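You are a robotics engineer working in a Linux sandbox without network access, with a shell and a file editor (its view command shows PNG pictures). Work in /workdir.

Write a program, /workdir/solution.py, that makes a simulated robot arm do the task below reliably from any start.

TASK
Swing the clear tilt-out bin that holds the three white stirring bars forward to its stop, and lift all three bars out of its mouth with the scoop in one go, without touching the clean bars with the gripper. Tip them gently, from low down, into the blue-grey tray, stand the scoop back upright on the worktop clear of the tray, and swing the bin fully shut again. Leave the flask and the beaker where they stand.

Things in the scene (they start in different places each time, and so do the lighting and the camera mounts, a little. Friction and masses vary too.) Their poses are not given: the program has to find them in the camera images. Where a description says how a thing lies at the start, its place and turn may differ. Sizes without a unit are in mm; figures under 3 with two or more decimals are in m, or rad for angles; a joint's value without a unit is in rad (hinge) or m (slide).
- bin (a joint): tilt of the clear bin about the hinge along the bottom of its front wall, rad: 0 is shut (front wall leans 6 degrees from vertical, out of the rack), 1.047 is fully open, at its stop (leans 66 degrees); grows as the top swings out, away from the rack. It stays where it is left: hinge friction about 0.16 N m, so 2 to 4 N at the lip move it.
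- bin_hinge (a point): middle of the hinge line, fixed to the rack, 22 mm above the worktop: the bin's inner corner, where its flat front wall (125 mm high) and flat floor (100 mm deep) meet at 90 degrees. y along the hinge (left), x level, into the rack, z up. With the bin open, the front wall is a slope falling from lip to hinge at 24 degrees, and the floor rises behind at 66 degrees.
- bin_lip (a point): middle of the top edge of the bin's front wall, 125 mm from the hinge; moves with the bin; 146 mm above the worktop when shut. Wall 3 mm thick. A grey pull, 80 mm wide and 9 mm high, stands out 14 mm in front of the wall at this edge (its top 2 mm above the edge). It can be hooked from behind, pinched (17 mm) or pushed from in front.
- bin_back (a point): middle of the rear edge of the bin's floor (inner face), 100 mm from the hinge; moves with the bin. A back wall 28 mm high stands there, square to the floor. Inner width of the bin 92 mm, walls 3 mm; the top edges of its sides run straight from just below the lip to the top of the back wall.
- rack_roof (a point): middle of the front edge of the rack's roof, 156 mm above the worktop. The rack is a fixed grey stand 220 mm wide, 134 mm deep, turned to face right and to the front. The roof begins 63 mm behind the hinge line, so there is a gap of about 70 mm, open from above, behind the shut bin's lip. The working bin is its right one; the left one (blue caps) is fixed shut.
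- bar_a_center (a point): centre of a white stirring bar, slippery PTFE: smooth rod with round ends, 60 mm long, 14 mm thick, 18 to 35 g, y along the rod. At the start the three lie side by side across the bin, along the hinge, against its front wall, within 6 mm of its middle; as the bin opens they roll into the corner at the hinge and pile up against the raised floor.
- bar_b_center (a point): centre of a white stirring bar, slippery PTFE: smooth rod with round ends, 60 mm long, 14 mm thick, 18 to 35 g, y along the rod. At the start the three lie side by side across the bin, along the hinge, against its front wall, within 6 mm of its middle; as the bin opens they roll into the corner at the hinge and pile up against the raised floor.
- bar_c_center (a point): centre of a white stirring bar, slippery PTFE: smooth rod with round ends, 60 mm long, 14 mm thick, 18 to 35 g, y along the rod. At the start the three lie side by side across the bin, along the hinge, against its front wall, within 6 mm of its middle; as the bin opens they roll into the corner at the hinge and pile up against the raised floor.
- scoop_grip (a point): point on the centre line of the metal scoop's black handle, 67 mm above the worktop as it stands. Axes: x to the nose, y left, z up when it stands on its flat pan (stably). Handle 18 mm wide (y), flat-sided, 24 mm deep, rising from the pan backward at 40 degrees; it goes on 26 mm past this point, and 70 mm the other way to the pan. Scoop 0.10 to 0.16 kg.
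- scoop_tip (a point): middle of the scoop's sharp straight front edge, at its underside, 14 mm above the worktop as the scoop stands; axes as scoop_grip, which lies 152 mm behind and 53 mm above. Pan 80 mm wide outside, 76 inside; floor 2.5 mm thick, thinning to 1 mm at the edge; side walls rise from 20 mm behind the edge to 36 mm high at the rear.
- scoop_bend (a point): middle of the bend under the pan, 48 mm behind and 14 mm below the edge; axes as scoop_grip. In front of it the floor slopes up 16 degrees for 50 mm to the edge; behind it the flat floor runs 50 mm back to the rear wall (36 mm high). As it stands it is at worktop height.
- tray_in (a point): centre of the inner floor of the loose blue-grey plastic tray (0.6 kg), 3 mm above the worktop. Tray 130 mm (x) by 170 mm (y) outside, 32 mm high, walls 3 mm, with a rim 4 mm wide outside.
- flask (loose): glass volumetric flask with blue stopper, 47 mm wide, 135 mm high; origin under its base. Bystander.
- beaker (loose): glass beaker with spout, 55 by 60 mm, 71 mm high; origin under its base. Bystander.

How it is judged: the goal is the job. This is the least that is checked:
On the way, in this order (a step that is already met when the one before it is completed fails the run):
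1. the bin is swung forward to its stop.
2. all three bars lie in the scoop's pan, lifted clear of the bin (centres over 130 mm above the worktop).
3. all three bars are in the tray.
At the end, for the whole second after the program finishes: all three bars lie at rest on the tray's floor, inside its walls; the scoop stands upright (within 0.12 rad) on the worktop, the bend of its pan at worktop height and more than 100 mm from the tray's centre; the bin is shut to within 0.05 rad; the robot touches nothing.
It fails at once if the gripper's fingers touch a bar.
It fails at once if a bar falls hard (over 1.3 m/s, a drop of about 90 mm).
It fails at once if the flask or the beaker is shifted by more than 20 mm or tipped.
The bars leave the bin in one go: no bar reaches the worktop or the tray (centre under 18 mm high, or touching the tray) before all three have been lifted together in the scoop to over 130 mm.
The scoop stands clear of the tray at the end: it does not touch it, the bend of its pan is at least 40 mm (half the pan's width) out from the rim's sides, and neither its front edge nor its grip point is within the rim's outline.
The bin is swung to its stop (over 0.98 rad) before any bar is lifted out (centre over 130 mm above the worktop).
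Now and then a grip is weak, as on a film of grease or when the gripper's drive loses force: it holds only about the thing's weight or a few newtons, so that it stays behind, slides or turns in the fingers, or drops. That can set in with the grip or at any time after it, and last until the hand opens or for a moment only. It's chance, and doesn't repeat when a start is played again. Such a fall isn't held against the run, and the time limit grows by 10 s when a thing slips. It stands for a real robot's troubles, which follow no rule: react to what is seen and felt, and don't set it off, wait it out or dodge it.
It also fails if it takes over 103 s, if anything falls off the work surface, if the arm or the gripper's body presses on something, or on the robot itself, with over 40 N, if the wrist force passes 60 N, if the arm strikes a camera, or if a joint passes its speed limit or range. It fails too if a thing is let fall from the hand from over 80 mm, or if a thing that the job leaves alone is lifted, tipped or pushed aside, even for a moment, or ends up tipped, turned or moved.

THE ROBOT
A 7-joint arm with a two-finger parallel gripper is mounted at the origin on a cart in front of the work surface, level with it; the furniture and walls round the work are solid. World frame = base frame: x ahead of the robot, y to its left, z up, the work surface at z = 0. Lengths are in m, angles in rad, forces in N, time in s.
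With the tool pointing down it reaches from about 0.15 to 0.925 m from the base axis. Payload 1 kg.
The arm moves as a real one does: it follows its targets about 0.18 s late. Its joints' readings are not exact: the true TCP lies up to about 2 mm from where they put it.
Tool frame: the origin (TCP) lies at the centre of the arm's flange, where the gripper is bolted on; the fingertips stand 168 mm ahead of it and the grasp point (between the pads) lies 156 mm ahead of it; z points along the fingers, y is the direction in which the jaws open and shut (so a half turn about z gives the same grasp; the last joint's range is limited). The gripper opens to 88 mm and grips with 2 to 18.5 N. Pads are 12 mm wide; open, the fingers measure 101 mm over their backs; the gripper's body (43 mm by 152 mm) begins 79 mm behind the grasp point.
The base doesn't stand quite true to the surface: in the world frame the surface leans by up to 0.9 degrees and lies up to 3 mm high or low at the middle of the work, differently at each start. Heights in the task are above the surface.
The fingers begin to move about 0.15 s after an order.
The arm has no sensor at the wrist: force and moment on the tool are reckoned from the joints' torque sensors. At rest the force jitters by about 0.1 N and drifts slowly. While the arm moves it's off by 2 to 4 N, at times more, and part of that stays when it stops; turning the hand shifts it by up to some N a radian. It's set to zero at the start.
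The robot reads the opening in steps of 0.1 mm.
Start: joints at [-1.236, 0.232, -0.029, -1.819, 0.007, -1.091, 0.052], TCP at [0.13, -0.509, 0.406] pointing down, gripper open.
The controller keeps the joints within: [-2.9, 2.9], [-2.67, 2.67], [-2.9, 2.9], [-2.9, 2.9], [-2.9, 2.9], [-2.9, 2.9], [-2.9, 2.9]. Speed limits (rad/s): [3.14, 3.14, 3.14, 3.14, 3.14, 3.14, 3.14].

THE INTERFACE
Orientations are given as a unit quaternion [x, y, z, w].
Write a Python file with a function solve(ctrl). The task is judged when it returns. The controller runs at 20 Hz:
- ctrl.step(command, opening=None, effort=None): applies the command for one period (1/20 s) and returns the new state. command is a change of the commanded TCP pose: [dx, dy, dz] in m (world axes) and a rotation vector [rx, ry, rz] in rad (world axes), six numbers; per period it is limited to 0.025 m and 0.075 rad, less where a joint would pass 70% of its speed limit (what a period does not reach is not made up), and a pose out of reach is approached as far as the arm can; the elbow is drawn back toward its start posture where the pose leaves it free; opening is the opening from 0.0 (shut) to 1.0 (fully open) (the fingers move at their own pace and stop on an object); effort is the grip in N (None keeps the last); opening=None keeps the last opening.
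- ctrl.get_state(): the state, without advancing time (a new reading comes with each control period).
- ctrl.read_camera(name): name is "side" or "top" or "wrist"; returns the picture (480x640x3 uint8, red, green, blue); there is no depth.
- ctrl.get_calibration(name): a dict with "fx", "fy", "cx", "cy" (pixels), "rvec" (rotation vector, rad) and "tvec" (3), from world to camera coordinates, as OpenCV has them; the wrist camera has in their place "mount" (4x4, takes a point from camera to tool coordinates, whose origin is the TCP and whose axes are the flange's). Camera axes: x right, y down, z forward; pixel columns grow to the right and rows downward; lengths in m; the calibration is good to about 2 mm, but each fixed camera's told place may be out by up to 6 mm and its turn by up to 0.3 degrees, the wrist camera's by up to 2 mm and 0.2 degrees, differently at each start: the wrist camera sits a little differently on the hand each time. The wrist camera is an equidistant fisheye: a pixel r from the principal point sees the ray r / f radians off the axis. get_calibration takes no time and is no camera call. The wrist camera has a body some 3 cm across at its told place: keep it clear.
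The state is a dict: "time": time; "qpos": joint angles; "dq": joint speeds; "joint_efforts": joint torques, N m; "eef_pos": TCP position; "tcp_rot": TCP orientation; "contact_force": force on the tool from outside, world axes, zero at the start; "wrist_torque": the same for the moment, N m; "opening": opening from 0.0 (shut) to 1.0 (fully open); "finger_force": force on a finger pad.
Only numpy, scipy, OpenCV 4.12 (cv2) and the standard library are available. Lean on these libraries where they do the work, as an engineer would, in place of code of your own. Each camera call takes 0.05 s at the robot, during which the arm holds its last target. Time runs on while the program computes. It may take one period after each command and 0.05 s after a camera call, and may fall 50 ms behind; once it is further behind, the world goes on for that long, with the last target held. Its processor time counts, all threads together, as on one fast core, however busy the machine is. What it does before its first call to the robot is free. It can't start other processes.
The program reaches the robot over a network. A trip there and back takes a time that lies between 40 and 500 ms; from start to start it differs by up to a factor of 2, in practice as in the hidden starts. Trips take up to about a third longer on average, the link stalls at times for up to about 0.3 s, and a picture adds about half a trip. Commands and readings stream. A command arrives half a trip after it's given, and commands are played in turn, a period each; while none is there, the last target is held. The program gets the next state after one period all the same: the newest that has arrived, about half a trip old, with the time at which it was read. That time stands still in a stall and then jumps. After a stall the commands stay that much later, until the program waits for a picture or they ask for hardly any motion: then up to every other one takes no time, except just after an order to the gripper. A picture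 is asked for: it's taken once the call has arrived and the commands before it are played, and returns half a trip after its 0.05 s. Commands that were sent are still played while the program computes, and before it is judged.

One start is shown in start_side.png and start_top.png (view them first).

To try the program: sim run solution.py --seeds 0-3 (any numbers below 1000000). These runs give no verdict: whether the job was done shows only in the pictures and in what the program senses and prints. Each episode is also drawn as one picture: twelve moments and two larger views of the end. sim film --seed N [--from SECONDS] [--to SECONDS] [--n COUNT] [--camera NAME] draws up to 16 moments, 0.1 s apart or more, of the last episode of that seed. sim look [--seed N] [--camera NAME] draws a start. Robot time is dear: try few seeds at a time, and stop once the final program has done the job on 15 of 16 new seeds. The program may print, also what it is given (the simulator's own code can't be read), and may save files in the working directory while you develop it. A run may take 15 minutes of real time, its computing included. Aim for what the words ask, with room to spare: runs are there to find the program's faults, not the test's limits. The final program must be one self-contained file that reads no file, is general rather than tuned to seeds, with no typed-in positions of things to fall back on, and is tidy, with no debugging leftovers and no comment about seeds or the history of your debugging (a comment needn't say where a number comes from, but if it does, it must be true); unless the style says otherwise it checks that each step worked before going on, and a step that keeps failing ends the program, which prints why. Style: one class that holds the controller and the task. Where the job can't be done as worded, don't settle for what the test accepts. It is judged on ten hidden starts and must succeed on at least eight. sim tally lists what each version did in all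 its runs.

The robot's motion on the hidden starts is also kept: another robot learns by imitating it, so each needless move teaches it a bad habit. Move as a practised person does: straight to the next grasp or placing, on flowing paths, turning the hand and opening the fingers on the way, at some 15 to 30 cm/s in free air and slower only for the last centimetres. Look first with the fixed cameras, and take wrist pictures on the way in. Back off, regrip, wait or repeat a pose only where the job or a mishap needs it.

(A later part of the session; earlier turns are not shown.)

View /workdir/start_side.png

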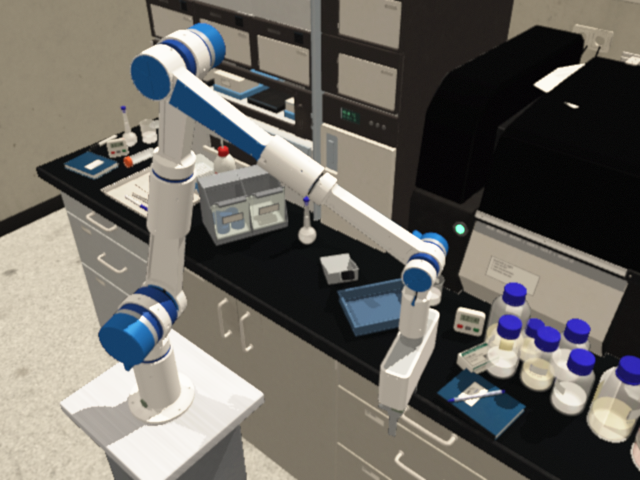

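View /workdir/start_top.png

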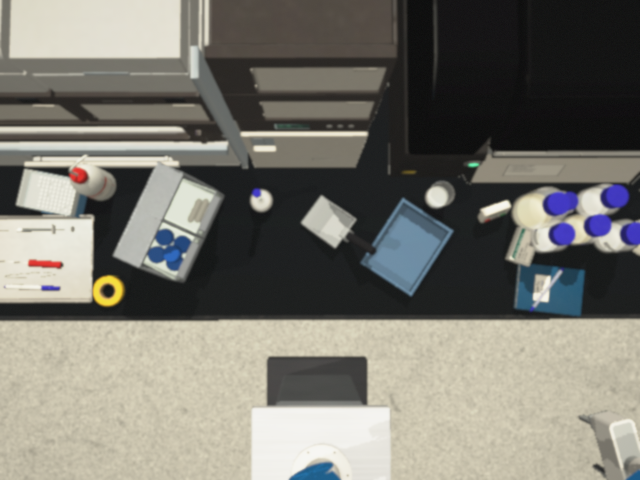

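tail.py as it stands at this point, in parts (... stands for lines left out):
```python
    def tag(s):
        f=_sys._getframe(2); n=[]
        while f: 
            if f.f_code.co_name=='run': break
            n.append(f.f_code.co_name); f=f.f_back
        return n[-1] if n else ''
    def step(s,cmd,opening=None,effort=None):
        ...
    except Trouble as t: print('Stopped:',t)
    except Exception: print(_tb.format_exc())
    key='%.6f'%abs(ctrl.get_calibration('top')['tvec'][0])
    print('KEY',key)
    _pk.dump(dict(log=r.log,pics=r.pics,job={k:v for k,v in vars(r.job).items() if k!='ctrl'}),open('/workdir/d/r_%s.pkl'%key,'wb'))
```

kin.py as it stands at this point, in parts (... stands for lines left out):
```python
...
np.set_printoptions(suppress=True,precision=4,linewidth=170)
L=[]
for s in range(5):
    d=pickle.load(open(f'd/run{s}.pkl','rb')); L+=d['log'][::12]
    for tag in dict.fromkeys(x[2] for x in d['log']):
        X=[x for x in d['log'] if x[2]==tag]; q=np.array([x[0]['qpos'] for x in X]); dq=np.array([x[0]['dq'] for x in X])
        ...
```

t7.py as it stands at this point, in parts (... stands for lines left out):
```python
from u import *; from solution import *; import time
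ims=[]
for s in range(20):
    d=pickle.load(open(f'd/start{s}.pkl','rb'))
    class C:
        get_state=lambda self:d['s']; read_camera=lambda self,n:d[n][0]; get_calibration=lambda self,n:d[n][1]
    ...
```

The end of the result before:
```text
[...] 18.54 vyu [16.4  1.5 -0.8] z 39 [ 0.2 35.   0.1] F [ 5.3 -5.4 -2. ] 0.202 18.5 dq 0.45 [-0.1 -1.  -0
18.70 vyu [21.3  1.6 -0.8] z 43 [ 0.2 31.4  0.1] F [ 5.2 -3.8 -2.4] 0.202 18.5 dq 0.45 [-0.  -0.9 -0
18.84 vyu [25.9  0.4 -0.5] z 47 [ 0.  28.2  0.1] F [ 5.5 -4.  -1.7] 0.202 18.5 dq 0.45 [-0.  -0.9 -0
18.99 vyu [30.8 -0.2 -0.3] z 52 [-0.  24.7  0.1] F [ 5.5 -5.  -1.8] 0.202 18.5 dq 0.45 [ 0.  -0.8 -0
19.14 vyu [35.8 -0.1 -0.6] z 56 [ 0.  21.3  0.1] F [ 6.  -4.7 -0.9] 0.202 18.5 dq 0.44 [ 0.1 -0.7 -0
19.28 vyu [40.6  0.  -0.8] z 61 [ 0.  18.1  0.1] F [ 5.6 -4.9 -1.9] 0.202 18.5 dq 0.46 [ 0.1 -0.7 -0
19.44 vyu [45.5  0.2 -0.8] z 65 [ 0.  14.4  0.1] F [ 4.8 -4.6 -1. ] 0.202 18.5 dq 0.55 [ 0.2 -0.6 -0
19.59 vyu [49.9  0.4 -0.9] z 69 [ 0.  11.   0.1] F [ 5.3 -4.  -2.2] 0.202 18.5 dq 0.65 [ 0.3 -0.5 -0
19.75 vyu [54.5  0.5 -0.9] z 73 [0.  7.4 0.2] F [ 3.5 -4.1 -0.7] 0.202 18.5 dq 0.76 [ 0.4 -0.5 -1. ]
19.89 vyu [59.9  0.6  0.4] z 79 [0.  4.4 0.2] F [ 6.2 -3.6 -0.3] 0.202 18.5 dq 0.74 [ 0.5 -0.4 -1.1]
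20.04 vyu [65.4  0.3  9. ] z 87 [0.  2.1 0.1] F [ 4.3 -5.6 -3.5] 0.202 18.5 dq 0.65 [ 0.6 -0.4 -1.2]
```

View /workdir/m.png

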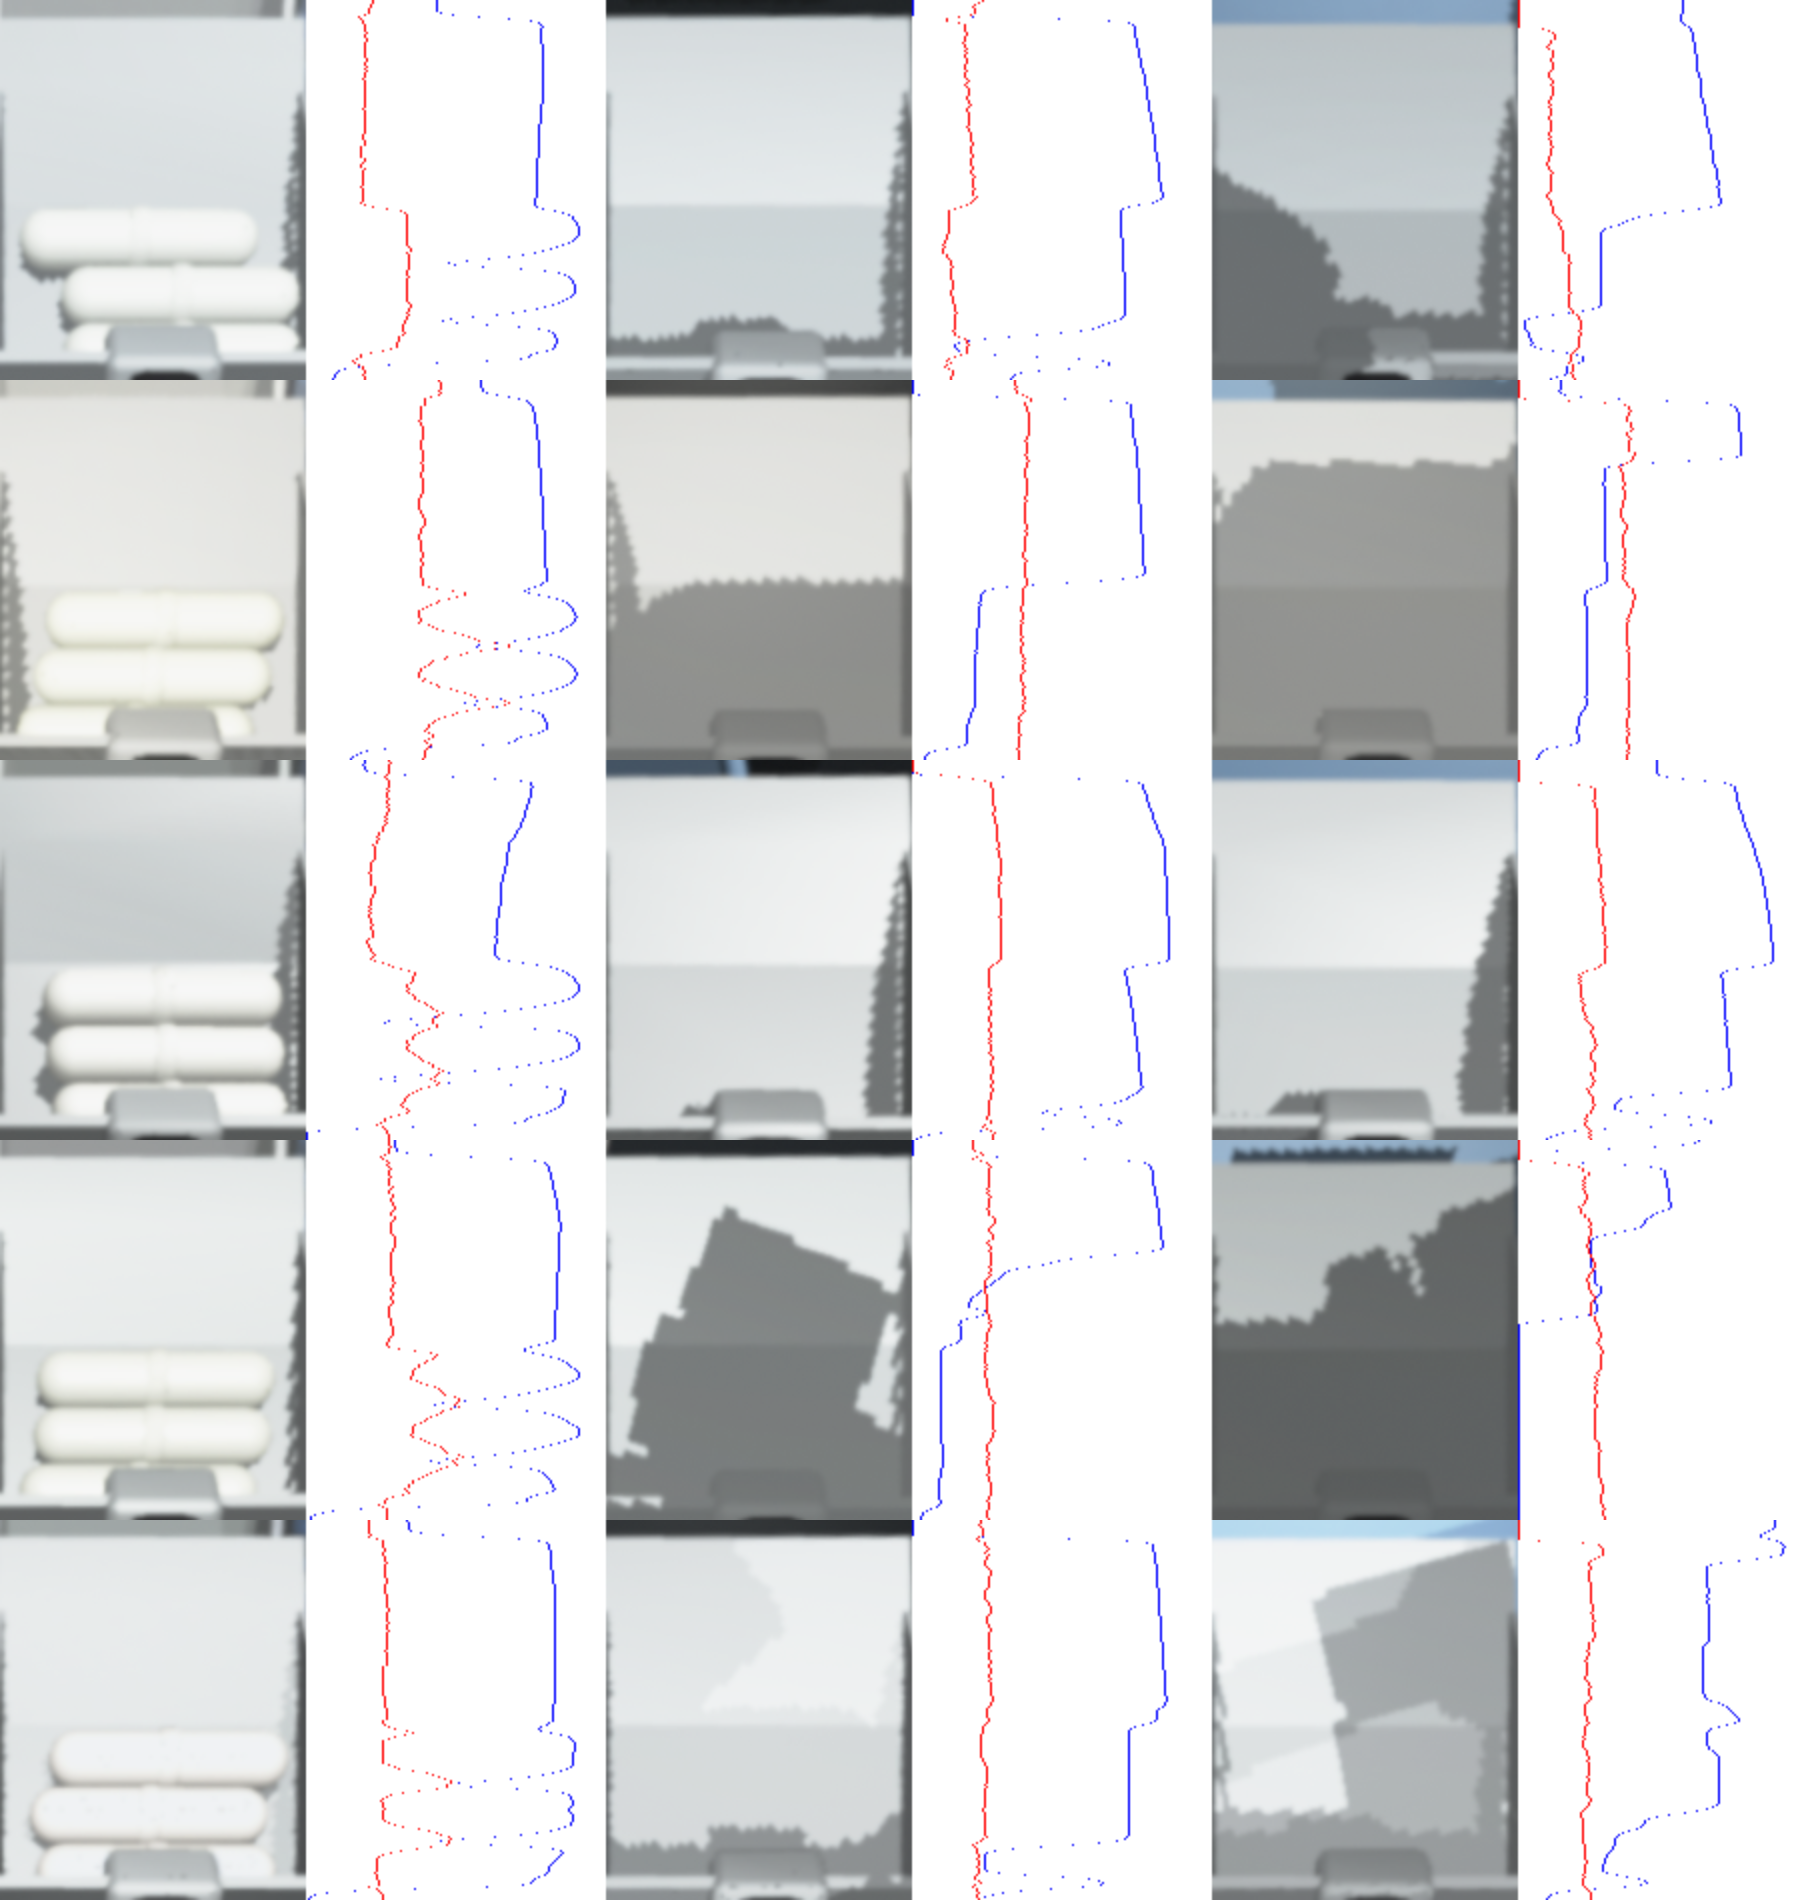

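```bash
cd /workdir; python3 - <<'E'
s=open('solution.py').read()
def rep(a,b):
    global s
    assert s.count(a)==1,(s.count(a),a); s=s.replace(a,b)
rep("from scipy.optimize import least_squares\n","from scipy.optimize import least_squares\nfrom scipy.signal import find_peaks\n")
rep('''# ---------------------------------------------------------------- the things
''','''# ---------------------------------------------------------------- the arm

# Each joint's axis, and the link that leads up to it.
AXES = np.array([(0, 0, 1), (0, 1, 0), (0, 0, 1), (0, -1, 0), (0, 0, 1), (0, -1, 0), (0, 0, 1)], float)
LINKS = np.array([(0, 0, 0), (0, .0644, .2298), (0, 0, 0), (0, -.0603, .5207), (0, 0, 0), (0, -.0351, .4585), (0, 0, .1192)])
JOINT_SPEED = 1.4  # well under the speed at which the controller cuts a command short


def joint_step(q, before, after):
    """The least joint motion that takes the tool through a small change of pose."""
    R, at, origins, axes = np.eye(3), np.zeros(3), [], []
    for link, axis, turn in zip(LINKS, AXES, Rotation.from_rotvec(AXES * q[:, None]).as_matrix()):
        at = at + R @ link
        origins.append(at)
        axes.append(R @ axis)
        R = R @ turn
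    jacobian = np.c_[np.cross(axes, at - np.array(origins)), axes].T
    return np.linalg.lstsq(jacobian, twist(before, after), rcond=.01)[0]


def twist(before, after):
    """The shift and the rotation vector between two poses."""
    return np.r_[after[:3, 3] - before[:3, 3], Rotation.from_matrix(after[:3, :3] @ before[:3, :3].T).as_rotvec()]


# ---------------------------------------------------------------- the things
''')
rep("GRASP = pose(-135 * MM, 0, 39 * MM, pitch=-30 * DEG)","GRASP = pose(-135 * MM, 0, 39 * MM, pitch=-26 * DEG)")
rep('''SCOOP_EDGES = np.r_''','''SCOOP_SKETCH = thinned(SCOOP_OUTLINE, 3)
SCOOP_EDGES = np.r_''')
rep('''def mirrored(''','''def thinned(samples, every):
    return samples.reshape(-1, 2, 3)[::every].reshape(-1, 3)


def mirrored(''')
rep("SCOOP_OUTLINE.reshape(-1, 2, 3)[::3].reshape(-1, 3),\n                     [","SCOOP_SKETCH,\n                     [")
rep('''    """Of many poses of an edge model, the one that the picture shows best, and its score from 0 to 1."""
    px, normal = project_edges(view, apply(poses, samples))
    g = pick(cv2.GaussianBlur(view.gradient, (0, 0), blur), px)
    size = np.linalg.norm(g, axis=-1) + 1e-6
    score = (((g * normal).sum(-1) / size).clip(0) ** 6 * size / (size + 5)).mean(1)
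    return poses[score.argmax()], score.max()
''','''    """Of many poses of an edge model, the one that the picture shows best, and its score from 0 to 1."""
    gradient, scores = cv2.GaussianBlur(view.gradient, (0, 0), blur), []
    for batch in np.array_split(poses, len(poses) // 2000 + 1):
        px, normal = project_edges(view, apply(batch, samples))
        g = pick(gradient, px)
        size = np.linalg.norm(g, axis=-1) + 1e-6
        scores.extend((((g * normal).sum(-1) / size).clip(0) ** 6 * size / (size + 5)).mean(1))
    return poses[np.argmax(scores)], max(scores)
''')
rep("does not show the {name} standing on the worktop","does not show the {name}")
rep('''def box(T''','''def resting(pitch):
    """The scoop, dipped by this angle, with its lowest point at height zero."""
    return pose(z=-apply(pose(pitch=pitch), KEEL)[:, 2].min(), pitch=pitch)


def count_in_pan(view, scoop):
    """Bars lying across the pan, each a bright hump along it, as counted left and right of the handle."""
    xs, counts = np.arange(-95, -6, .5), []
    for side in (1, -1):
        band = apply(scoop, lattice(xs, side * np.arange(15, 21), np.interp(xs, [-48, 0], [-4.5, 8])))
        profile = pick(view.image[..., 2], project(view, band).reshape(len(xs), -1, 2)).mean(1)
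        humps = xs[find_peaks(profile, prominence=.025 * np.median(profile), wlen=37, distance=20)[0]]
        # The rear wall half hides the hindmost bar; one resting a bar's width from that wall proves it is there.
        counts.append((humps > -81).sum() + ((humps > -88.5) & (humps < -70)).any())
    return counts


def count_in_tray(view, tray, scoop=None):
    """Bars in the tray, by the white area on its blue floor; a scoop over the tray is masked out."""
    xs, ys = np.arange(-61, 62), np.arange(-81, 82)
    px = project(view, apply(tray, np.stack(np.broadcast_arrays(xs[:, None], ys, 10), -1) * MM))
    r, _, b = pick(view.image, px).astype(float).transpose(2, 0, 1)
    seen = np.ones(view.image.shape[:2], np.uint8)
    if scoop is not None:
        outline = project(view, apply(scoop, lattice([3, -50, -110, -110], [-44, 44], [0, 10, 25, -14])))
        cv2.fillConvexPoly(seen, cv2.convexHull(outline.astype(np.int32)), 0)
    seen = (pick(seen, px) > 0) & (b > 40)
    redness = r / (b + 1)
    if not seen.any():
        return 0
    white = seen & (redness > (np.percentile(redness[seen], 35) + 1) / 2)
    return round(cv2.morphologyEx(white.astype(np.uint8), cv2.MORPH_OPEN, np.ones((6, 6))).sum() / BAR_AREA)


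def box(T''')
rep("# The scoop's frame lies","BAR_AREA = 800  # square mm, seen from above\n\n# The scoop's frame lies")
rep('''class Slip(Trouble):
    """The scoop is not held as it was gripped."""''','''class Mishap(Trouble):
    """The scoop is not where it should be, in the hand or on the worktop; this can be put right."""''')
s=s[:s.index("class BarTransfer:")]+'''class BarTransfer:
    """Holds the controller and does the job."""

    def __init__(self, ctrl):
        self.ctrl = ctrl
        self.state = ctrl.get_state()
        self.target = self.measured()  # the commanded tool pose
        self.rack = self.tray = self.scoop = None  # where they stand
        self.heights = self.bare = None  # layers of the plan
        self.bias = np.zeros(2)  # where the wrist camera finds things, less where the top camera does
        self.scoop_foot = None  # a point of the worktop, under the scoop as it first stood
        self.held = None  # the scoop in the tool's frame while it is gripped
        self.bars = "bin"  # where the bars are: "bin", "pan" or "tray"
        self.counted = False  # whether all three have been seen in the tray

    def run(self):
        self.survey()
        self.open_bin()
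        for tries_left in (3, 2, 1, 0):
            try:
                self.use_scoop()
                break
            except Mishap as mishap:
                print(f"At {self.state['time']:.1f} s: {mishap}")
                if not tries_left:
                    raise
                self.recover()
                if self.bars == "tray" and self.stands_clear(self.scoop):
                    break
        self.shut_bin()
        if not self.counted and count_in_tray(self.look_from_top(), pose(*-self.bias) @ self.tray) < 3:
            raise Trouble("not all three bars can be seen in the tray")

    def use_scoop(self):
        self.grip_scoop()
        if self.bars == "bin":
            self.scoop_bars()
            self.pour_bars()
        self.stand_scoop()

    # ------------------------------------------------------------ moving

    def measured(self):
        T = pose(*self.state["eef_pos"])
        T[:3, :3] = Rotation.from_quat(self.state["tcp_rot"]).as_matrix()
        return T

    def step(self, target, opening=None, effort=None):
        self.state = self.ctrl.step(twist(self.target, target), opening, effort)
        self.target = target

    def wait(self, seconds, until=lambda: False, opening=None, effort=None):
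        """Hold still for so long, or until the condition is met; says whether it was."""
        for _ in range(round(seconds / PERIOD)):
            self.step(self.target, opening, effort)
            if until():
                return True
        return False

    def move(self, frame, legs, blend=.45, opening=None, watch_grip=False):
        """Carry a frame on the tool through legs of (pose, speed), rounding the corners over `blend` seconds."""
        to_tool, tool, q = inv(frame), self.target, self.state["qpos"]
        points, times = [coords(tool @ frame)], [0.]
        for goal, speed in legs:
            change = coords(goal) - points[-1]
            change[3:] = wrap(change[3:])
            length, turn = np.linalg.norm(change[:3]), np.linalg.norm(change[3:])
            pieces = int(max(length / .04, turn / .15)) + 1
            for _ in range(pieces):
                points.append(points[-1] + change / pieces)
                before, tool = tool, pose(*points[-1]) @ to_tool
                dq = joint_step(q, before, tool)
                q = q + dq
                times.append(times[-1] + max(length / pieces / speed, turn / pieces / min(1., 8 * speed),
                                             abs(dq).max() / JOINT_SPEED, 1e-3))
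        window = np.hanning(round(blend / PERIOD) + 2)[1:-1]
        clock = np.arange(2 - len(window), np.ceil(times[-1] / PERIOD) + len(window)) * PERIOD
        path = [np.convolve(np.interp(clock, times, c), window / window.sum(), "valid") for c in np.transpose(points)]
        for p in np.transpose(path):
            self.step(pose(*p) @ to_tool, opening)
            if watch_grip and not self.grip_feels_firm():
                raise Mishap("the fingers have lost their hold on the scoop")

    def on_plan(self, layer, points):
        """A layer of the plan under points in the world."""
        cells = np.round((points[..., :2] - self.bias - PLAN[0, 0, :2]) / CELL).astype(int)
        return layer[cells[..., 0].clip(0, len(PLAN_X) - 1), cells[..., 1].clip(0, len(PLAN_Y) - 1)]

    def route(self, frame, goal, hull, speed=FAST):
        """Legs straight to the goal, arched just enough to take the hull over what stands between."""
        start = coords(self.target @ frame)
        change = coords(goal) - start
        change[3:] = wrap(change[3:])
        share = np.linspace(0, 1, 21)
        line = np.array([pose(*p) for p in start + np.outer(share, change)])
        points = apply(line, hull)
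        under = self.on_plan(self.heights, points)
        lift = np.where(under > 0, under + .022 - points[..., 2], 0).max(1).clip(0)
        corners = cv2.convexHull(np.float32(np.c_[np.r_[0, share, 1], np.r_[-1, lift, -1]]), returnPoints=False)
        arch = [k - 1 for k in sorted(corners.ravel())[1:-1] if lift[k - 1] > 0]
        return [(pose(z=lift[k]) @ line[k], speed) for k in arch] + [(goal, speed)]

    def carry(self, goal, speed=FAST):
        """The route for the scoop in the hand."""
        return self.route(self.held, goal, np.r_[SCOOP_HULL, apply(inv(self.held) @ HAND, HAND_HULL)], speed)

    def at_rack(self, x, y, z, pitch=0.):
        """A pose given in mm and degrees in the rack's frame."""
        return self.rack @ pose(x * MM, y * MM, z * MM, pitch=pitch * DEG)

    # ------------------------------------------------------------ seeing

    def look(self, settle=True):
        """A wrist picture, by default once the arm has caught up with its target."""
        def lag():
            return np.linalg.norm(self.state["eef_pos"] - self.target[:3, 3])

        if settle:
            self.wait(1.2, lambda: lag() < 3.5 * MM)
        image = self.ctrl.read_camera("wrist")
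        self.state = self.ctrl.get_state()
        if settle and lag() > 2.5 * MM and abs(self.state["dq"]).max() < .02:
            self.target = self.measured()  # the controller has cut some commands short
        return make_view(image, self.ctrl.get_calibration("wrist"), self.measured())

    def look_from_top(self):
        return make_view(self.ctrl.read_camera("top"), self.ctrl.get_calibration("top"))

    def survey(self):
        view = self.look_from_top()
        self.rack, self.tray, self.scoop = find_rack(view), find_tray(view), find_scoop(view)
        self.heights, self.bare = map_heights(view, self.rack, self.tray, self.scoop)

    def correct_bias(self, change):
        self.bias = self.bias + change
        self.tray, self.scoop = pose(*change) @ self.tray, pose(*change) @ self.scoop

    def worktop(self, x, y):
        """The worktop's height: the flattest plane through where the rack and the scoop were seen to stand."""
        foot = self.rack[:3, 3] - (0, 0, HINGE_Z)
        along = self.scoop_foot - foot
        return foot[2] + along[2] * ((x, y) - foot[:2]) @ along[:2] / (along[:2] @ along[:2])

    def see_rack(self):
        """Take the rack's pose from a wrist picture of the shut bin."""
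        view = self.look()
        samples = np.r_[apply(bin_frame(0), BIN_SHUT), RACK_FIXED]
        levels = [pose(z=z) @ self.rack for z in (-.005, 0, .005)]
        start, _ = search(view, thinned(samples, 2), shifted(levels, .016, .002), blur=2.)
        rack, share = fit_pose(view, samples, start, [.004] * 3 + [.03, .005, .005], (8, 4, 2))
        if share < .5:
            raise Trouble("the wrist camera does not show the shut bin")
        self.correct_bias((rack - self.rack)[:2, 3])
        self.rack = rack

    def see_bin(self, samples, expected):
        """The bin's angle and the rack's pose in a wrist picture."""
        view = self.look()
        angles = np.clip(expected + np.arange(-.6, .6, .015), 0, STOP)
        found, _ = search(view, samples, np.array([self.rack @ bin_frame(a) for a in np.unique(angles)]))
        angle = -coords(inv(self.rack) @ found)[4] - LEAN

        def model(x):
            return apply(self.rack @ pose(*x[:6]), np.r_[apply(bin_frame(x[6]), samples), RACK_FIXED])

        x, share = fit(view, model, np.r_[np.zeros(6), angle], [.002] * 3 + [.01, .004, .004, .03])
        if share < .35:
            raise Trouble("the wrist camera does not show the bin where it should be")
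        return x[6], self.rack @ pose(*x[:6])

    def see_scoop(self, expected):
        """The loose scoop's pose in a wrist picture, or None. It may lie tilted on something."""
        view = self.look()
        levels = [pose(z=z) @ expected for z in (-.005, 0, .005)]
        start, _ = search(view, SCOOP_SKETCH, shifted(levels, .012, .002), blur=2.)
        scoop, share = fit_pose(view, SCOOP_EDGES, start, [.004] * 3 + [.05, .005, .005], (8, 4, 2))
        if share > .8:
            return scoop
        x, y, z, yaw = coords(expected)[:4]
        lies = [pose(x, y, max(z + dz, 0), yaw + turn * DEG, pitch * DEG)
                for dz in np.arange(-.02, .041, .01) for turn in (-12, -6, 0, 6, 12) for pitch in range(-20, 51, 10)]
        start, _ = search(view, SCOOP_SKETCH, shifted(lies, .028, .004), blur=2.5)
        tilted, tilted_share = fit_pose(view, SCOOP_EDGES, start, [.01] * 3 + [.1] * 3, (10, 6, 4, 2))
        if max(share, tilted_share) < .55:
            return None
        return scoop if share >= tilted_share else tilted

    def see_held(self, view):
        """Update how the scoop lies in the hand, where it can only turn and slide between the pads.

        Says whether the picture shows it.
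        """
        pads = view.tool @ HAND @ PADS

        def refine(start):
            x, share = fit(view, lambda x: apply(pads @ pose(*x) @ start, SCOOP_EDGES), np.zeros(6),
                           [.001, .001, .001, .01, .03, .004], (8, 4, 2))
            return share, pose(*x) @ start

        share, scoop = refine(inv(HAND @ PADS) @ self.held)
        if share < .6:
            slides = [pose(np.cos(40 * DEG) * s + np.sin(40 * DEG) * t, 0, np.cos(40 * DEG) * t - np.sin(40 * DEG) * s)
                      for s in np.arange(-.02, .051, .003) for t in np.arange(-.012, .013, .003)]
            grasp = GRASP @ PADS
            lies = inv(pose(pitch=coords(grasp)[4])) @ np.array([pose(pitch=a * DEG) for a in np.arange(-20, 96, 1.5)])
            lies = (lies[:, None] @ (np.array(slides) @ pose(*-grasp[:3, 3]))).reshape(-1, 4, 4)
            start, _ = search(view, SCOOP_SKETCH, pads @ lies, blur=2.)
            share, scoop = max((share, scoop), refine(inv(pads) @ start), key=lambda t: t[0])
        if share > .4:
            self.held = HAND @ PADS @ scoop
        return share > .4

    def grip_feels_firm(self):
        return self.state["finger_force"] > .5 * GRIP_FORCE and self.state["opening"] > .6 * HANDLE_OPENING

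    def check_grip(self, view, allowed):
        """The scoop must be in the hand, turned by at most so many degrees since it was gripped."""
        if not (self.grip_feels_firm() and self.see_held(view)):
            raise Mishap("the scoop has slipped from the grip")
        change = twist(GRASP @ PADS, inv(self.held) @ HAND @ PADS)
        if np.linalg.norm(change[3:]) > allowed * DEG or np.linalg.norm(change[:3]) > .015:
            raise Mishap("the scoop has turned or slid in the fingers")

    # ------------------------------------------------------------ the bin

    def hook(self, angle):
        """The shut fingers, pointing down, against the inside of the front wall near the lip."""
        return self.rack @ pose(*apply(bin_frame(angle), (0, .012, .112)) + (FINGER_HALF, 0, 0))

    def open_bin(self):
        above = self.at_rack(-50, 5, 160)
        midway = (coords(self.target @ HAND) + coords(above)) / 2
        midway[0] = max(midway[0], .7 * above[0, 3])  # round the robot's own base
        midway[2] = max(midway[2], TALL + .07)
        self.move(HAND, [(pose(*midway), .3), (above, .3)], .6, opening=0.)
        self.see_rack()

        angle, legs = 0., [(self.at_rack(10, 12, 150), BRISK), (self.at_rack(8, 12, 112), .12)]
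        for beyond in (.03, .05, .07):
            legs += [(self.hook(a), .09) for a in np.linspace(angle, STOP - .06, 12)]
            self.move(HAND, legs + [(self.hook(STOP + beyond), .035)], .25)
            self.wait(.1)
            self.move(HAND, [(self.at_rack(-103, 10, 80), BRISK), (self.at_rack(-110, 0, 115, -5), BRISK)], .3)
            angle, self.rack = self.see_bin(BIN_OPEN, STOP)
            if angle > STOP - .02:
                return
            angle -= .1
            legs = [(pose(z=.03) @ self.hook(angle), BRISK)]
        raise Trouble("the bin does not swing to its stop")

    def push(self, angle):
        """The shut fingers, slanting forward, against the front of the pull."""
        slant = pose(pitch=-22 * DEG)
        corners = apply(inv(slant) @ bin_frame(angle), [(-.017, .018, .118), (-.017, .018, .127)])
        return self.rack @ slant @ pose(corners[:, 0].min() - FINGER_HALF, .018, corners[:, 2].mean() - .013)

    def shut_bin(self):
        angle = STOP
        for beyond in (.02, .045, .07):
            before = self.push(angle) @ pose(-.022)
            legs = self.route(HAND, before @ pose(z=.03), HAND_HULL) if angle == STOP else []
            legs += [(before, BRISK)] + [(self.push(a), .1) for a in np.linspace(angle, .07, 12)]
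            self.move(HAND, legs + [(self.push(-beyond), .04)], .35, opening=0.)
            self.move(HAND, [(self.at_rack(-55, 14, 128, -21), BRISK), (self.at_rack(-55, 8, 160, -15), BRISK)], .3)
            angle, _ = self.see_bin(BIN_SHUT, 0.)
            if angle < .025:
                return
        raise Trouble("the bin does not shut")

    # ------------------------------------------------------------ the scoop

    def approach_scoop(self):
        """Bring the open hand to where it looks along the scoop, and find the scoop from there."""
        above = self.scoop @ GRASP @ pose(z=.075)
        if np.linalg.norm(twist(self.target @ HAND, above)[:3]) > .025:
            self.move(HAND, self.route(HAND, above, HAND_HULL), opening=AJAR)
        return self.see_scoop(self.scoop)

    def grip_scoop(self):
        if self.scoop_foot is None:
            scoop = self.approach_scoop()
            if scoop is None:
                raise Trouble("the wrist camera does not show the scoop")
            self.correct_bias((scoop - self.scoop)[:2, 3])
            self.scoop, self.scoop_foot = scoop, scoop[:3, 3] - (0, 0, TIP_Z)
        grasp = self.scoop @ GRASP
        self.move(HAND, [(grasp @ pose(z=.045), BRISK), (grasp @ pose(z=.02), BRISK), (grasp, .08)], .3)
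        self.wait(1.5, lambda: self.state["finger_force"] > .8 * GRIP_FORCE, 0., GRIP_FORCE)
        self.held = inv(self.target) @ self.scoop
        if not self.grip_feels_firm():
            raise Mishap("the fingers have no firm hold on the handle")
        self.move(self.held, [(pose(z=.03) @ self.scoop, BRISK)], .3)
        self.wait(.1)
        self.check_grip(self.look(settle=False), 6)

    def in_bin(self, up_floor, up_wall, pitch):
        """The scoop with its edge so many mm from the open bin's corner, dipped by so many degrees."""
        return self.at_rack(*apply(bin_frame(STOP), (up_floor, 0, up_wall)), pitch)

    def scoop_bars(self):
        self.move(self.held, self.carry(self.at_rack(-145, 0, 92, 32)), watch_grip=True)
        self.check_grip(self.look(settle=False), 12)
        way_in = [(self.in_bin(17, 105, 44), BRISK), (self.in_bin(2, 70, 44), .1)]
        for deeper in (0, 1.5, 3):
            # Down the front wall on the sloping part of the pan, until its edge is under the bars.
            self.move(self.held, way_in + [(self.in_bin(-1 - deeper / 2, 50, 44), .06),
                                           (self.in_bin(-1 - deeper / 2, 20, 44), .06),
                                           (self.in_bin(-1 - deeper / 2, 1 - deeper, 44), .035)], .3)
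            self.wait(.1)
            # Up the raised floor while levelling, so that the bars roll back into the pan; then out of the mouth.
            climb = [(self.in_bin(up_floor, gap - deeper, pitch), SLOW)
                     for up_floor, gap, pitch in ((7, 1.2, 42), (22, .3, 31), (44, -.8, 16), (63, -1.8, 2))]
            self.move(self.held, climb + [(self.at_rack(-8, 0, 95, -4), .1), (self.at_rack(-45, 0, 150, -4), BRISK)], .3)
            for settling in (.2, .6):
                self.wait(settling)
                view = self.look(settle=False)
                self.check_grip(view, 25)
                if max(count_in_pan(view, view.tool @ self.held)) >= 3:
                    self.bars = "pan"
                    return
            # Those that came go back in, so that all three leave together.
            way_in = [(self.in_bin(60, 55, 0), .12), (self.in_bin(30, 55, 20), .07), (self.in_bin(6, 62, 44), SLOW)]
        raise Trouble("the scoop does not bring up all three bars")

    def pouring_poses(self, quarter):
        """The scoop along one of the tray's four directions, from level to steep, each as low as the tray allows."""
        half = TRAY_INSIDE[quarter % 2]
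        centre = self.tray[:2, 3]
        frame = pose(*centre, self.worktop(*centre), coords(self.tray)[3] + quarter * np.pi / 2)
        poses = []
        for pitch in (0, 8, 14, 20, 25, 30, 35, 40):
            x = np.interp(pitch, [20, 30, 40], [107, 86, 72]) * MM - (half + TRAY_INSIDE[0]) / 2
            keel = apply(pose(x, pitch=pitch * DEG), KEEL)
            below = np.where(keel[:, 0] < 6 * MM - half, TRAY_TOP, TRAY_FLOOR)
            poses.append(frame @ pose(x, 0, (below + 6 * MM - keel[:, 2]).max(), pitch=pitch * DEG))
        return poses

    def awkwardness(self, poses):
        """Pouring is best done across the arm's line, where the wrist is at ease, and with nothing near the hand."""
        x, y, _, yaw = coords(poses[0])[:4]
        twisted = wrap(yaw - np.arctan2(y, x) - 68 * DEG)
        points = apply(np.array(poses), np.r_[SCOOP_HULL[len(PAN):], apply(GRASP, HAND_HULL)])
        under = self.on_plan(self.heights, points)
        crowded = ((under > TRAY_TOP) & (points[..., 2] < under)).any()
        return abs(twisted) * (1.2 if twisted > 0 else 1) + 1.2 * crowded

    def pour_bars(self):
        poses = min((self.pouring_poses(quarter) for quarter in range(4)), key=self.awkwardness)
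        legs = self.carry(pose(z=.035) @ poses[0] @ pose(pitch=CARRY_PITCH), .22)
        legs += [(pose(z=.004) @ poses[1], .09)] + [(p, SLOW) for p in poses[2:]]
        for steeper in (0, 8, 16):
            self.move(self.held, legs + [(poses[-1] @ pose(pitch=steeper * DEG), SLOW)], .55, watch_grip=True)
            self.wait(.15)
            self.move(self.held, [(pose(z=.03) @ poses[-1], .12), (pose(z=.06) @ poses[-1] @ pose(-.02, pitch=-18 * DEG), BRISK)],
                      .35, watch_grip=True)
            view = self.look()
            self.check_grip(view, 25)
            scoop = view.tool @ self.held
            self.counted = count_in_tray(view, self.tray, scoop) >= 3
            if self.counted or min(count_in_pan(view, scoop)) == 0:
                self.bars = "tray"
                return
            legs = [(poses[-2], .08)]
        raise Trouble("the bars do not roll out of the scoop")

    def clear_of_tray(self, scoops, margin):
        """Whether scoops stand with their bend well out from the tray's rim, and all the rest outside it."""
        outside = (abs(apply(inv(self.tray) @ scoops, np.r_[[(-.048, 0, 0)], SCOOP_HULL])[..., :2]) - TRAY_OUTSIDE).max(2)
        return (outside[:, 0] > .04 + margin) & (outside.min(1) > margin / 2)

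    def clear_of_bin(self, scoops):
        """Whether scoops leave room for the hand to shut the bin."""
        points = apply(inv(self.rack) @ scoops, SCOOP_HULL)
        return ~((points[..., 0] > -.2) & (abs(points[..., 1] - .018) < .08)).any(1)

    def stands_clear(self, scoop):
        upright = scoop[2, 2] > np.cos(.07) and abs(scoop[2, 3] - TIP_Z - self.worktop(*scoop[:2, 3])) < .008
        return upright and self.clear_of_tray(scoop[None], .008)[0] and self.clear_of_bin(scoop[None])[0]

    def free_spot(self):
        """Where to stand the scoop: on bare worktop, well clear of the tray, and on the way back to the bin."""
        here, onward = self.target @ HAND, self.at_rack(-150, 0, 0)
        spots = shifted([pose(*here[:2, 3], TIP_Z, yaw) for yaw in np.arange(30, 91, 15) * DEG], .42, .02)
        spots = spots[self.on_plan(self.bare, spots[:, :3, 3]) & (spots[:, 0, 3] < self.rack[0, 3] + .04)]
        spots = spots[self.on_plan(self.bare, apply(spots, SCOOP_HULL)).all(1)]
        hand = apply(spots, apply(GRASP, HAND_HULL))
        spots = spots[(self.on_plan(self.heights, hand) < hand[..., 2] - .015).all(1) & self.clear_of_tray(spots, .025)
                      & self.clear_of_bin(spots @ pose(.015)) & self.clear_of_bin(pose(y=.015) @ spots)]
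        if not len(spots):
            raise Trouble("there is no free place to stand the scoop")
        yaws, hands = np.arctan2(spots[:, 1, 0], spots[:, 0, 0]), (spots @ GRASP)[:, :2, 3]
        cost = sum(np.linalg.norm(hands - T[:2, 3], axis=1) + .1 * abs(yaws - coords(T)[3]) for T in (here, onward))
        spot = spots[np.argmin(cost)]
        return pose(z=self.worktop(*spot[:2, 3])) @ spot

    def let_go(self):
        """Open the fingers and draw them back off the handle."""
        self.held = None
        self.wait(1.5, lambda: self.state["opening"] > HANDLE_OPENING + .05, AJAR, GRIP_FORCE)
        self.move(HAND, [(self.target @ HAND @ pose(z=.07), BRISK)], .3)

    def stand_scoop(self):
        spot = self.free_spot()
        legs = self.carry(pose(z=.04) @ spot) + [(pose(z=.012) @ spot, .12), (pose(z=-.001) @ spot, .04)]
        self.move(self.held, legs, .4, watch_grip=True)
        self.wait(.1)
        self.scoop = spot
        self.let_go()
        scoop = self.see_scoop(spot)
        if scoop is None or not self.stands_clear(scoop):
            raise Mishap("the scoop does not stand as it should")
        self.scoop = scoop

    # ------------------------------------------------------------ putting a slip right

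    def recover(self):
        """Get the scoop out of the fingers and onto the worktop, and find it and the bars again."""
        if self.held is not None:
            view = self.look()
            if self.state["opening"] > .6 * HANDLE_OPENING:
                self.lay_down(self.see_held(view))
            elif (view.tool @ self.held)[2, 3] > self.scoop[2, 3] + .035 or self.bars != "bin":
                self.scoop = view.tool @ self.held
            self.let_go()
        scoop = self.see_scoop(self.scoop)
        if scoop is None or self.bars == "pan":
            self.survey_again()
            scoop = self.approach_scoop()
        if scoop is None or scoop[2, 2] < np.cos(55 * DEG):
            raise Trouble("the scoop has fallen so that it cannot be picked up again")
        self.scoop = scoop

    def lay_down(self, seen):
        """Set the drooping scoop on its edge, and let it pivot in a light grip until it stands on its pan."""
        hand = self.target @ HAND
        near = np.linalg.norm((hand - self.scoop @ GRASP)[:3, 3]) < .05
        if near:  # it has hardly left its place
            self.move(HAND, [(self.scoop @ GRASP, .08)], .3)
            return
        if not seen:
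            self.held = inv(self.target) @ pose(*(hand @ PADS)[:3, 3], coords(hand)[3], HANGING) @ pose(*-(GRASP @ PADS)[:3, 3])
        spot = self.free_spot()
        ground = spot @ pose(z=-TIP_Z - MM)
        droop = np.arctan2(-(self.target @ self.held)[2, 0], (self.target @ self.held)[2, 2])
        self.move(self.held, self.carry(pose(z=.025) @ ground @ resting(droop), BRISK) + [(ground @ resting(droop), SLOW)], .6)
        self.wait(.3, effort=3.)
        pads = (inv(self.held) @ HAND @ PADS)[:3, 3]
        tilts = np.linspace(coords(self.target @ HAND)[4], coords(GRASP)[4], 8)
        self.move(HAND @ PADS, [(ground @ pose(*apply(resting(dip), pads), pitch=tilt), .1)
                                for dip, tilt in zip(np.linspace(droop, 0, 8), tilts)], .3)
        self.wait(.2)
        self.scoop = spot

    def survey_again(self):
        """Draw the hand back out of the top camera's way and find the tray, the scoop and the bars."""
        hand = coords(self.target @ HAND)
        aside = pose(PLAN_X[0] + .05, hand[1], .24, hand[3])
        self.move(HAND, [(pose(*hand[:2], max(hand[2], .2), *hand[3:]), BRISK), (aside, FAST)], opening=AJAR)
        self.wait(.3)
        view, unbias = self.look_from_top(), pose(*-self.bias)
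        turns = [unbias @ self.tray @ pose(yaw=a * DEG) for a in range(-20, 21, 4)]
        tray = best_pose(view, "tray", TRAY_RIM, [shifted(turns, .048, .004)])
        x, y, _, yaw = coords(unbias @ self.scoop @ pose(-.05))[:4]
        lies = [pose(x, y, z, yaw + a * DEG) @ resting(dip * DEG) @ pose(.05)
                for a in range(-40, 41, 5) for z, dip in ((0, 0), (.01, 25))]
        scoop, score = search(view, SCOOP_SKETCH, shifted(lies, .1, .004), blur=1.)
        if score < .4:
            raise Trouble("the scoop has fallen so that the top camera cannot find it")
        self.tray, self.scoop = inv(unbias) @ tray, inv(unbias) @ scoop
        self.heights[tray_box(tray, .012) & (self.heights == 0)] = TRAY_TOP
        self.bare &= ~tray_box(tray, .024)
        if self.bars == "pan":
            arrived = count_in_tray(view, tray, scoop)
            self.bars, self.counted = "tray" if arrived else "bin", arrived >= 3


def solve(ctrl):
    try:
        BarTransfer(ctrl).run()
    except Trouble as trouble:
        print("Stopped:", trouble)
'''
rep("CARRY_PITCH = -3 * DEG","CARRY_PITCH, HANGING = -4 * DEG, 70 * DEG")
open('solution.py','w').write(s)
t=open('tail.py').read()
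t=t.replace("def solve(ctrl):","""def _spy(name,show):
    f=getattr(BarTransfer,name)
    def g(self,*a,**k):
        r=f(self,*a,**k); print('%.1f'%self.state['time'],name,show(self,r,a)); return r
    setattr(BarTransfer,name,g)
def _dev(s):
    c=twist(GRASP@PADS,inv(s.held)@HAND@PADS); return (c[:3]*1000).round(1),(c[3:]/DEG).round(1)
_fit=fit; _sh=[]
def fit(*a,**k):
    r=_fit(*a,**k); _sh.append(round(float(r[1]),2)); return r
_spy('see_held',lambda s,r,a:(r,*_dev(s),_sh[-1],[int(c) for c in count_in_pan(a[0],a[0].tool@s.held)]))
_spy('see_bin',lambda s,r,a:(round(r[0],3),((r[1]-s.rack)[:3,3]*1000).round(1),_sh[-1]))
_spy('see_scoop',lambda s,r,a:r is not None and (((r-a[0])[:3,3]*1000).round(1),(coords(r)[3:]/DEG).round(1),_sh[-1]))
_spy('pour_bars',lambda s,r,a:s.counted)
np.set_printoptions(suppress=True,legacy='1.25')
def solve(ctrl):""").replace("if f.f_code.co_name=='run': break\n            n.append(f.f_code.co_name)","if f.f_code.co_name in('run','use_scoop'): break\n            n+=[f.f_code.co_name]*(f.f_code.co_name!='g')").replace("    print('KEY',key)","    q=np.array([x[0]['qpos'] for x in r.log]); print('q6max %.2f q7min %.2f q3max %.2f'%(q[:,5].max(),q[:,6].min(),abs(q[:,2]).max()))\n    print('KEY',key)")
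open('tail.py','w').write(t)
E
cat > t7.py <<'E'
from u import *; from solution import *; import time
from t8 import V
for s in range(5):
    P=pickle.load(open(f'd/run{s}.pkl','rb'))['pics']
    print(s,[count_in_pan(V(P[i]),V(P[i]).tool@P[min(i+1,7)]['job']['held']) for i in(4,5,6,7)],count_in_tray(V(P[7]),P[7]['job']['tray'],V(P[7]).tool@P[7]['job']['held']))
for s in range(20):
    d=pickle.load(open(f'd/start{s}.pkl','rb'))
    class C:
        get_state=lambda self:d['s']; read_camera=lambda self,n:d[n][0]; get_calibration=lambda self,n:d[n][1]
    j=BarTransfer(C()); j.survey(); j.scoop_foot=j.scoop[:3,3]-(0,0,TIP_Z)
    j.held=HAND@inv(GRASP); A=sorted((j.pouring_poses(k) for k in range(4)),key=j.awkwardness); P=A[0]; j.target=pose(z=.065)@P[-2]@inv(j.held); sp=j.free_spot()
    print(s,[(round(coords(p[0])[3]/DEG),round(j.awkwardness(p),2)) for p in A[:2]],'rel',round((coords(P[0])[3]-np.arctan2(P[0][1,3],P[0][0,3]))/DEG),(coords(sp)[:2]*1000).round(),round(coords(sp)[3]/DEG),j.stands_clear(sp),count_in_tray(make_view(*d['top']),j.tray))
E
OMP_NUM_THREADS=1 python3 t7.py
```

```text
0 [[np.int64(0), np.int64(0)], [np.int64(0), np.int64(0)], [np.int64(3), np.int64(3)], [np.int64(0), np.int64(0)]] 3
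1 [[np.int64(0), np.int64(0)], [np.int64(0), np.int64(0)], [np.int64(3), np.int64(3)], [np.int64(0), np.int64(0)]] 3
2 [[np.int64(0), np.int64(0)], [np.int64(0), np.int64(0)], [np.int64(3), np.int64(3)], [np.int64(0), np.int64(0)]] 3
3 [[np.int64(0), np.int64(0)], [np.int64(0), np.int64(1)], [np.int64(3), np.int64(3)], [np.int64(2), np.int64(1)]] 3
4 [[np.int64(0), np.int64(0)], [np.int64(0), np.int64(0)], [np.int64(3), np.int64(3)], [np.int64(1), np.int64(1)]] 3
0 [(23, np.float64(0.35)), (113, np.float64(1.46))] rel 48 [566.  16.] 30 True 0
1 [(85, np.float64(0.35)), (-5, np.float64(1.2))] rel 85 [ 489. -139.] 75 True 0
2 [(42, np.float64(0.6)), (132, np.float64(1.16))] rel 34 [613. -78.] 45 True 0
3 [(-18, np.float64(0.93)), (72, np.float64(1.91))] rel 15 [565. -43.] 30 True 0
4 [(105, np.float64(0.61)), (15, np.float64(0.99))] rel 97 [602. -86.] 30 True 0
5 [(31, np.float64(0.28)), (121, np.float64(1.59))] rel 52 [522.  44.] 45 True 0
6 [(87, np.float64(0.8)), (-3, np.float64(0.84))] rel 106 [594.  44.] 60 True 0
7 [(-8, np.float64(0.96)), (82, np.float64(1.86))] rel 13 [585. -13.] 30 True 0
8 [(96, np.float64(0.34)), (6, np.float64(1.19))] rel 84 [624.  32.] 90 True 0
9 [(105, np.float64(0.7)), (15, np.float64(0.92))] rel 102 [ 604. -137.] 60 True 0
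10 [(57, np.float64(0.25)), (-33, np.float64(1.29))] rel 80 [585.  50.] 60 True 0
11 [(58, np.float64(0.14)), (-32, np.float64(1.36))] rel 75 [563.  52.] 30 True 0
12 [(17, np.float64(0.46)), (-73, np.float64(1.94))] rel 42 [582.  68.] 30 True 0
13 [(94, np.float64(0.38)), (4, np.float64(1.17))] rel 86 [607. -84.] 60 True 0
14 [(65, np.float64(0.16)), (-25, np.float64(1.62))] rel 59 [ 517. -110.] 60 True 0
15 [(-20, np.float64(0.99)), (70, np.float64(1.84))] rel 11 [528.  40.] 45 True 0
16 [(92, np.float64(0.23)), (2, np.float64(1.28))] rel 79 [544. -56.] 60 True 0
17 [(9, np.float64(0.64)), (-81, np.float64(2.12))] rel 31 [579.   3.] 30 True 0
18 [(77, np.float64(0.65)), (-13, np.float64(0.96))] rel 99 [517.  58.] 75 True 0
19 [(16, np.float64(0.49)), (-74, np.float64(1.97))] rel 40 [570.  29.] 30 True 0
/workdir/solution.py:326: PeakPropertyWarning: some peaks have a prominence of 0
  humps = xs[find_peaks(profile, prominence=.025 * np.median(profile), wlen=37, distance=20)[0]]
```

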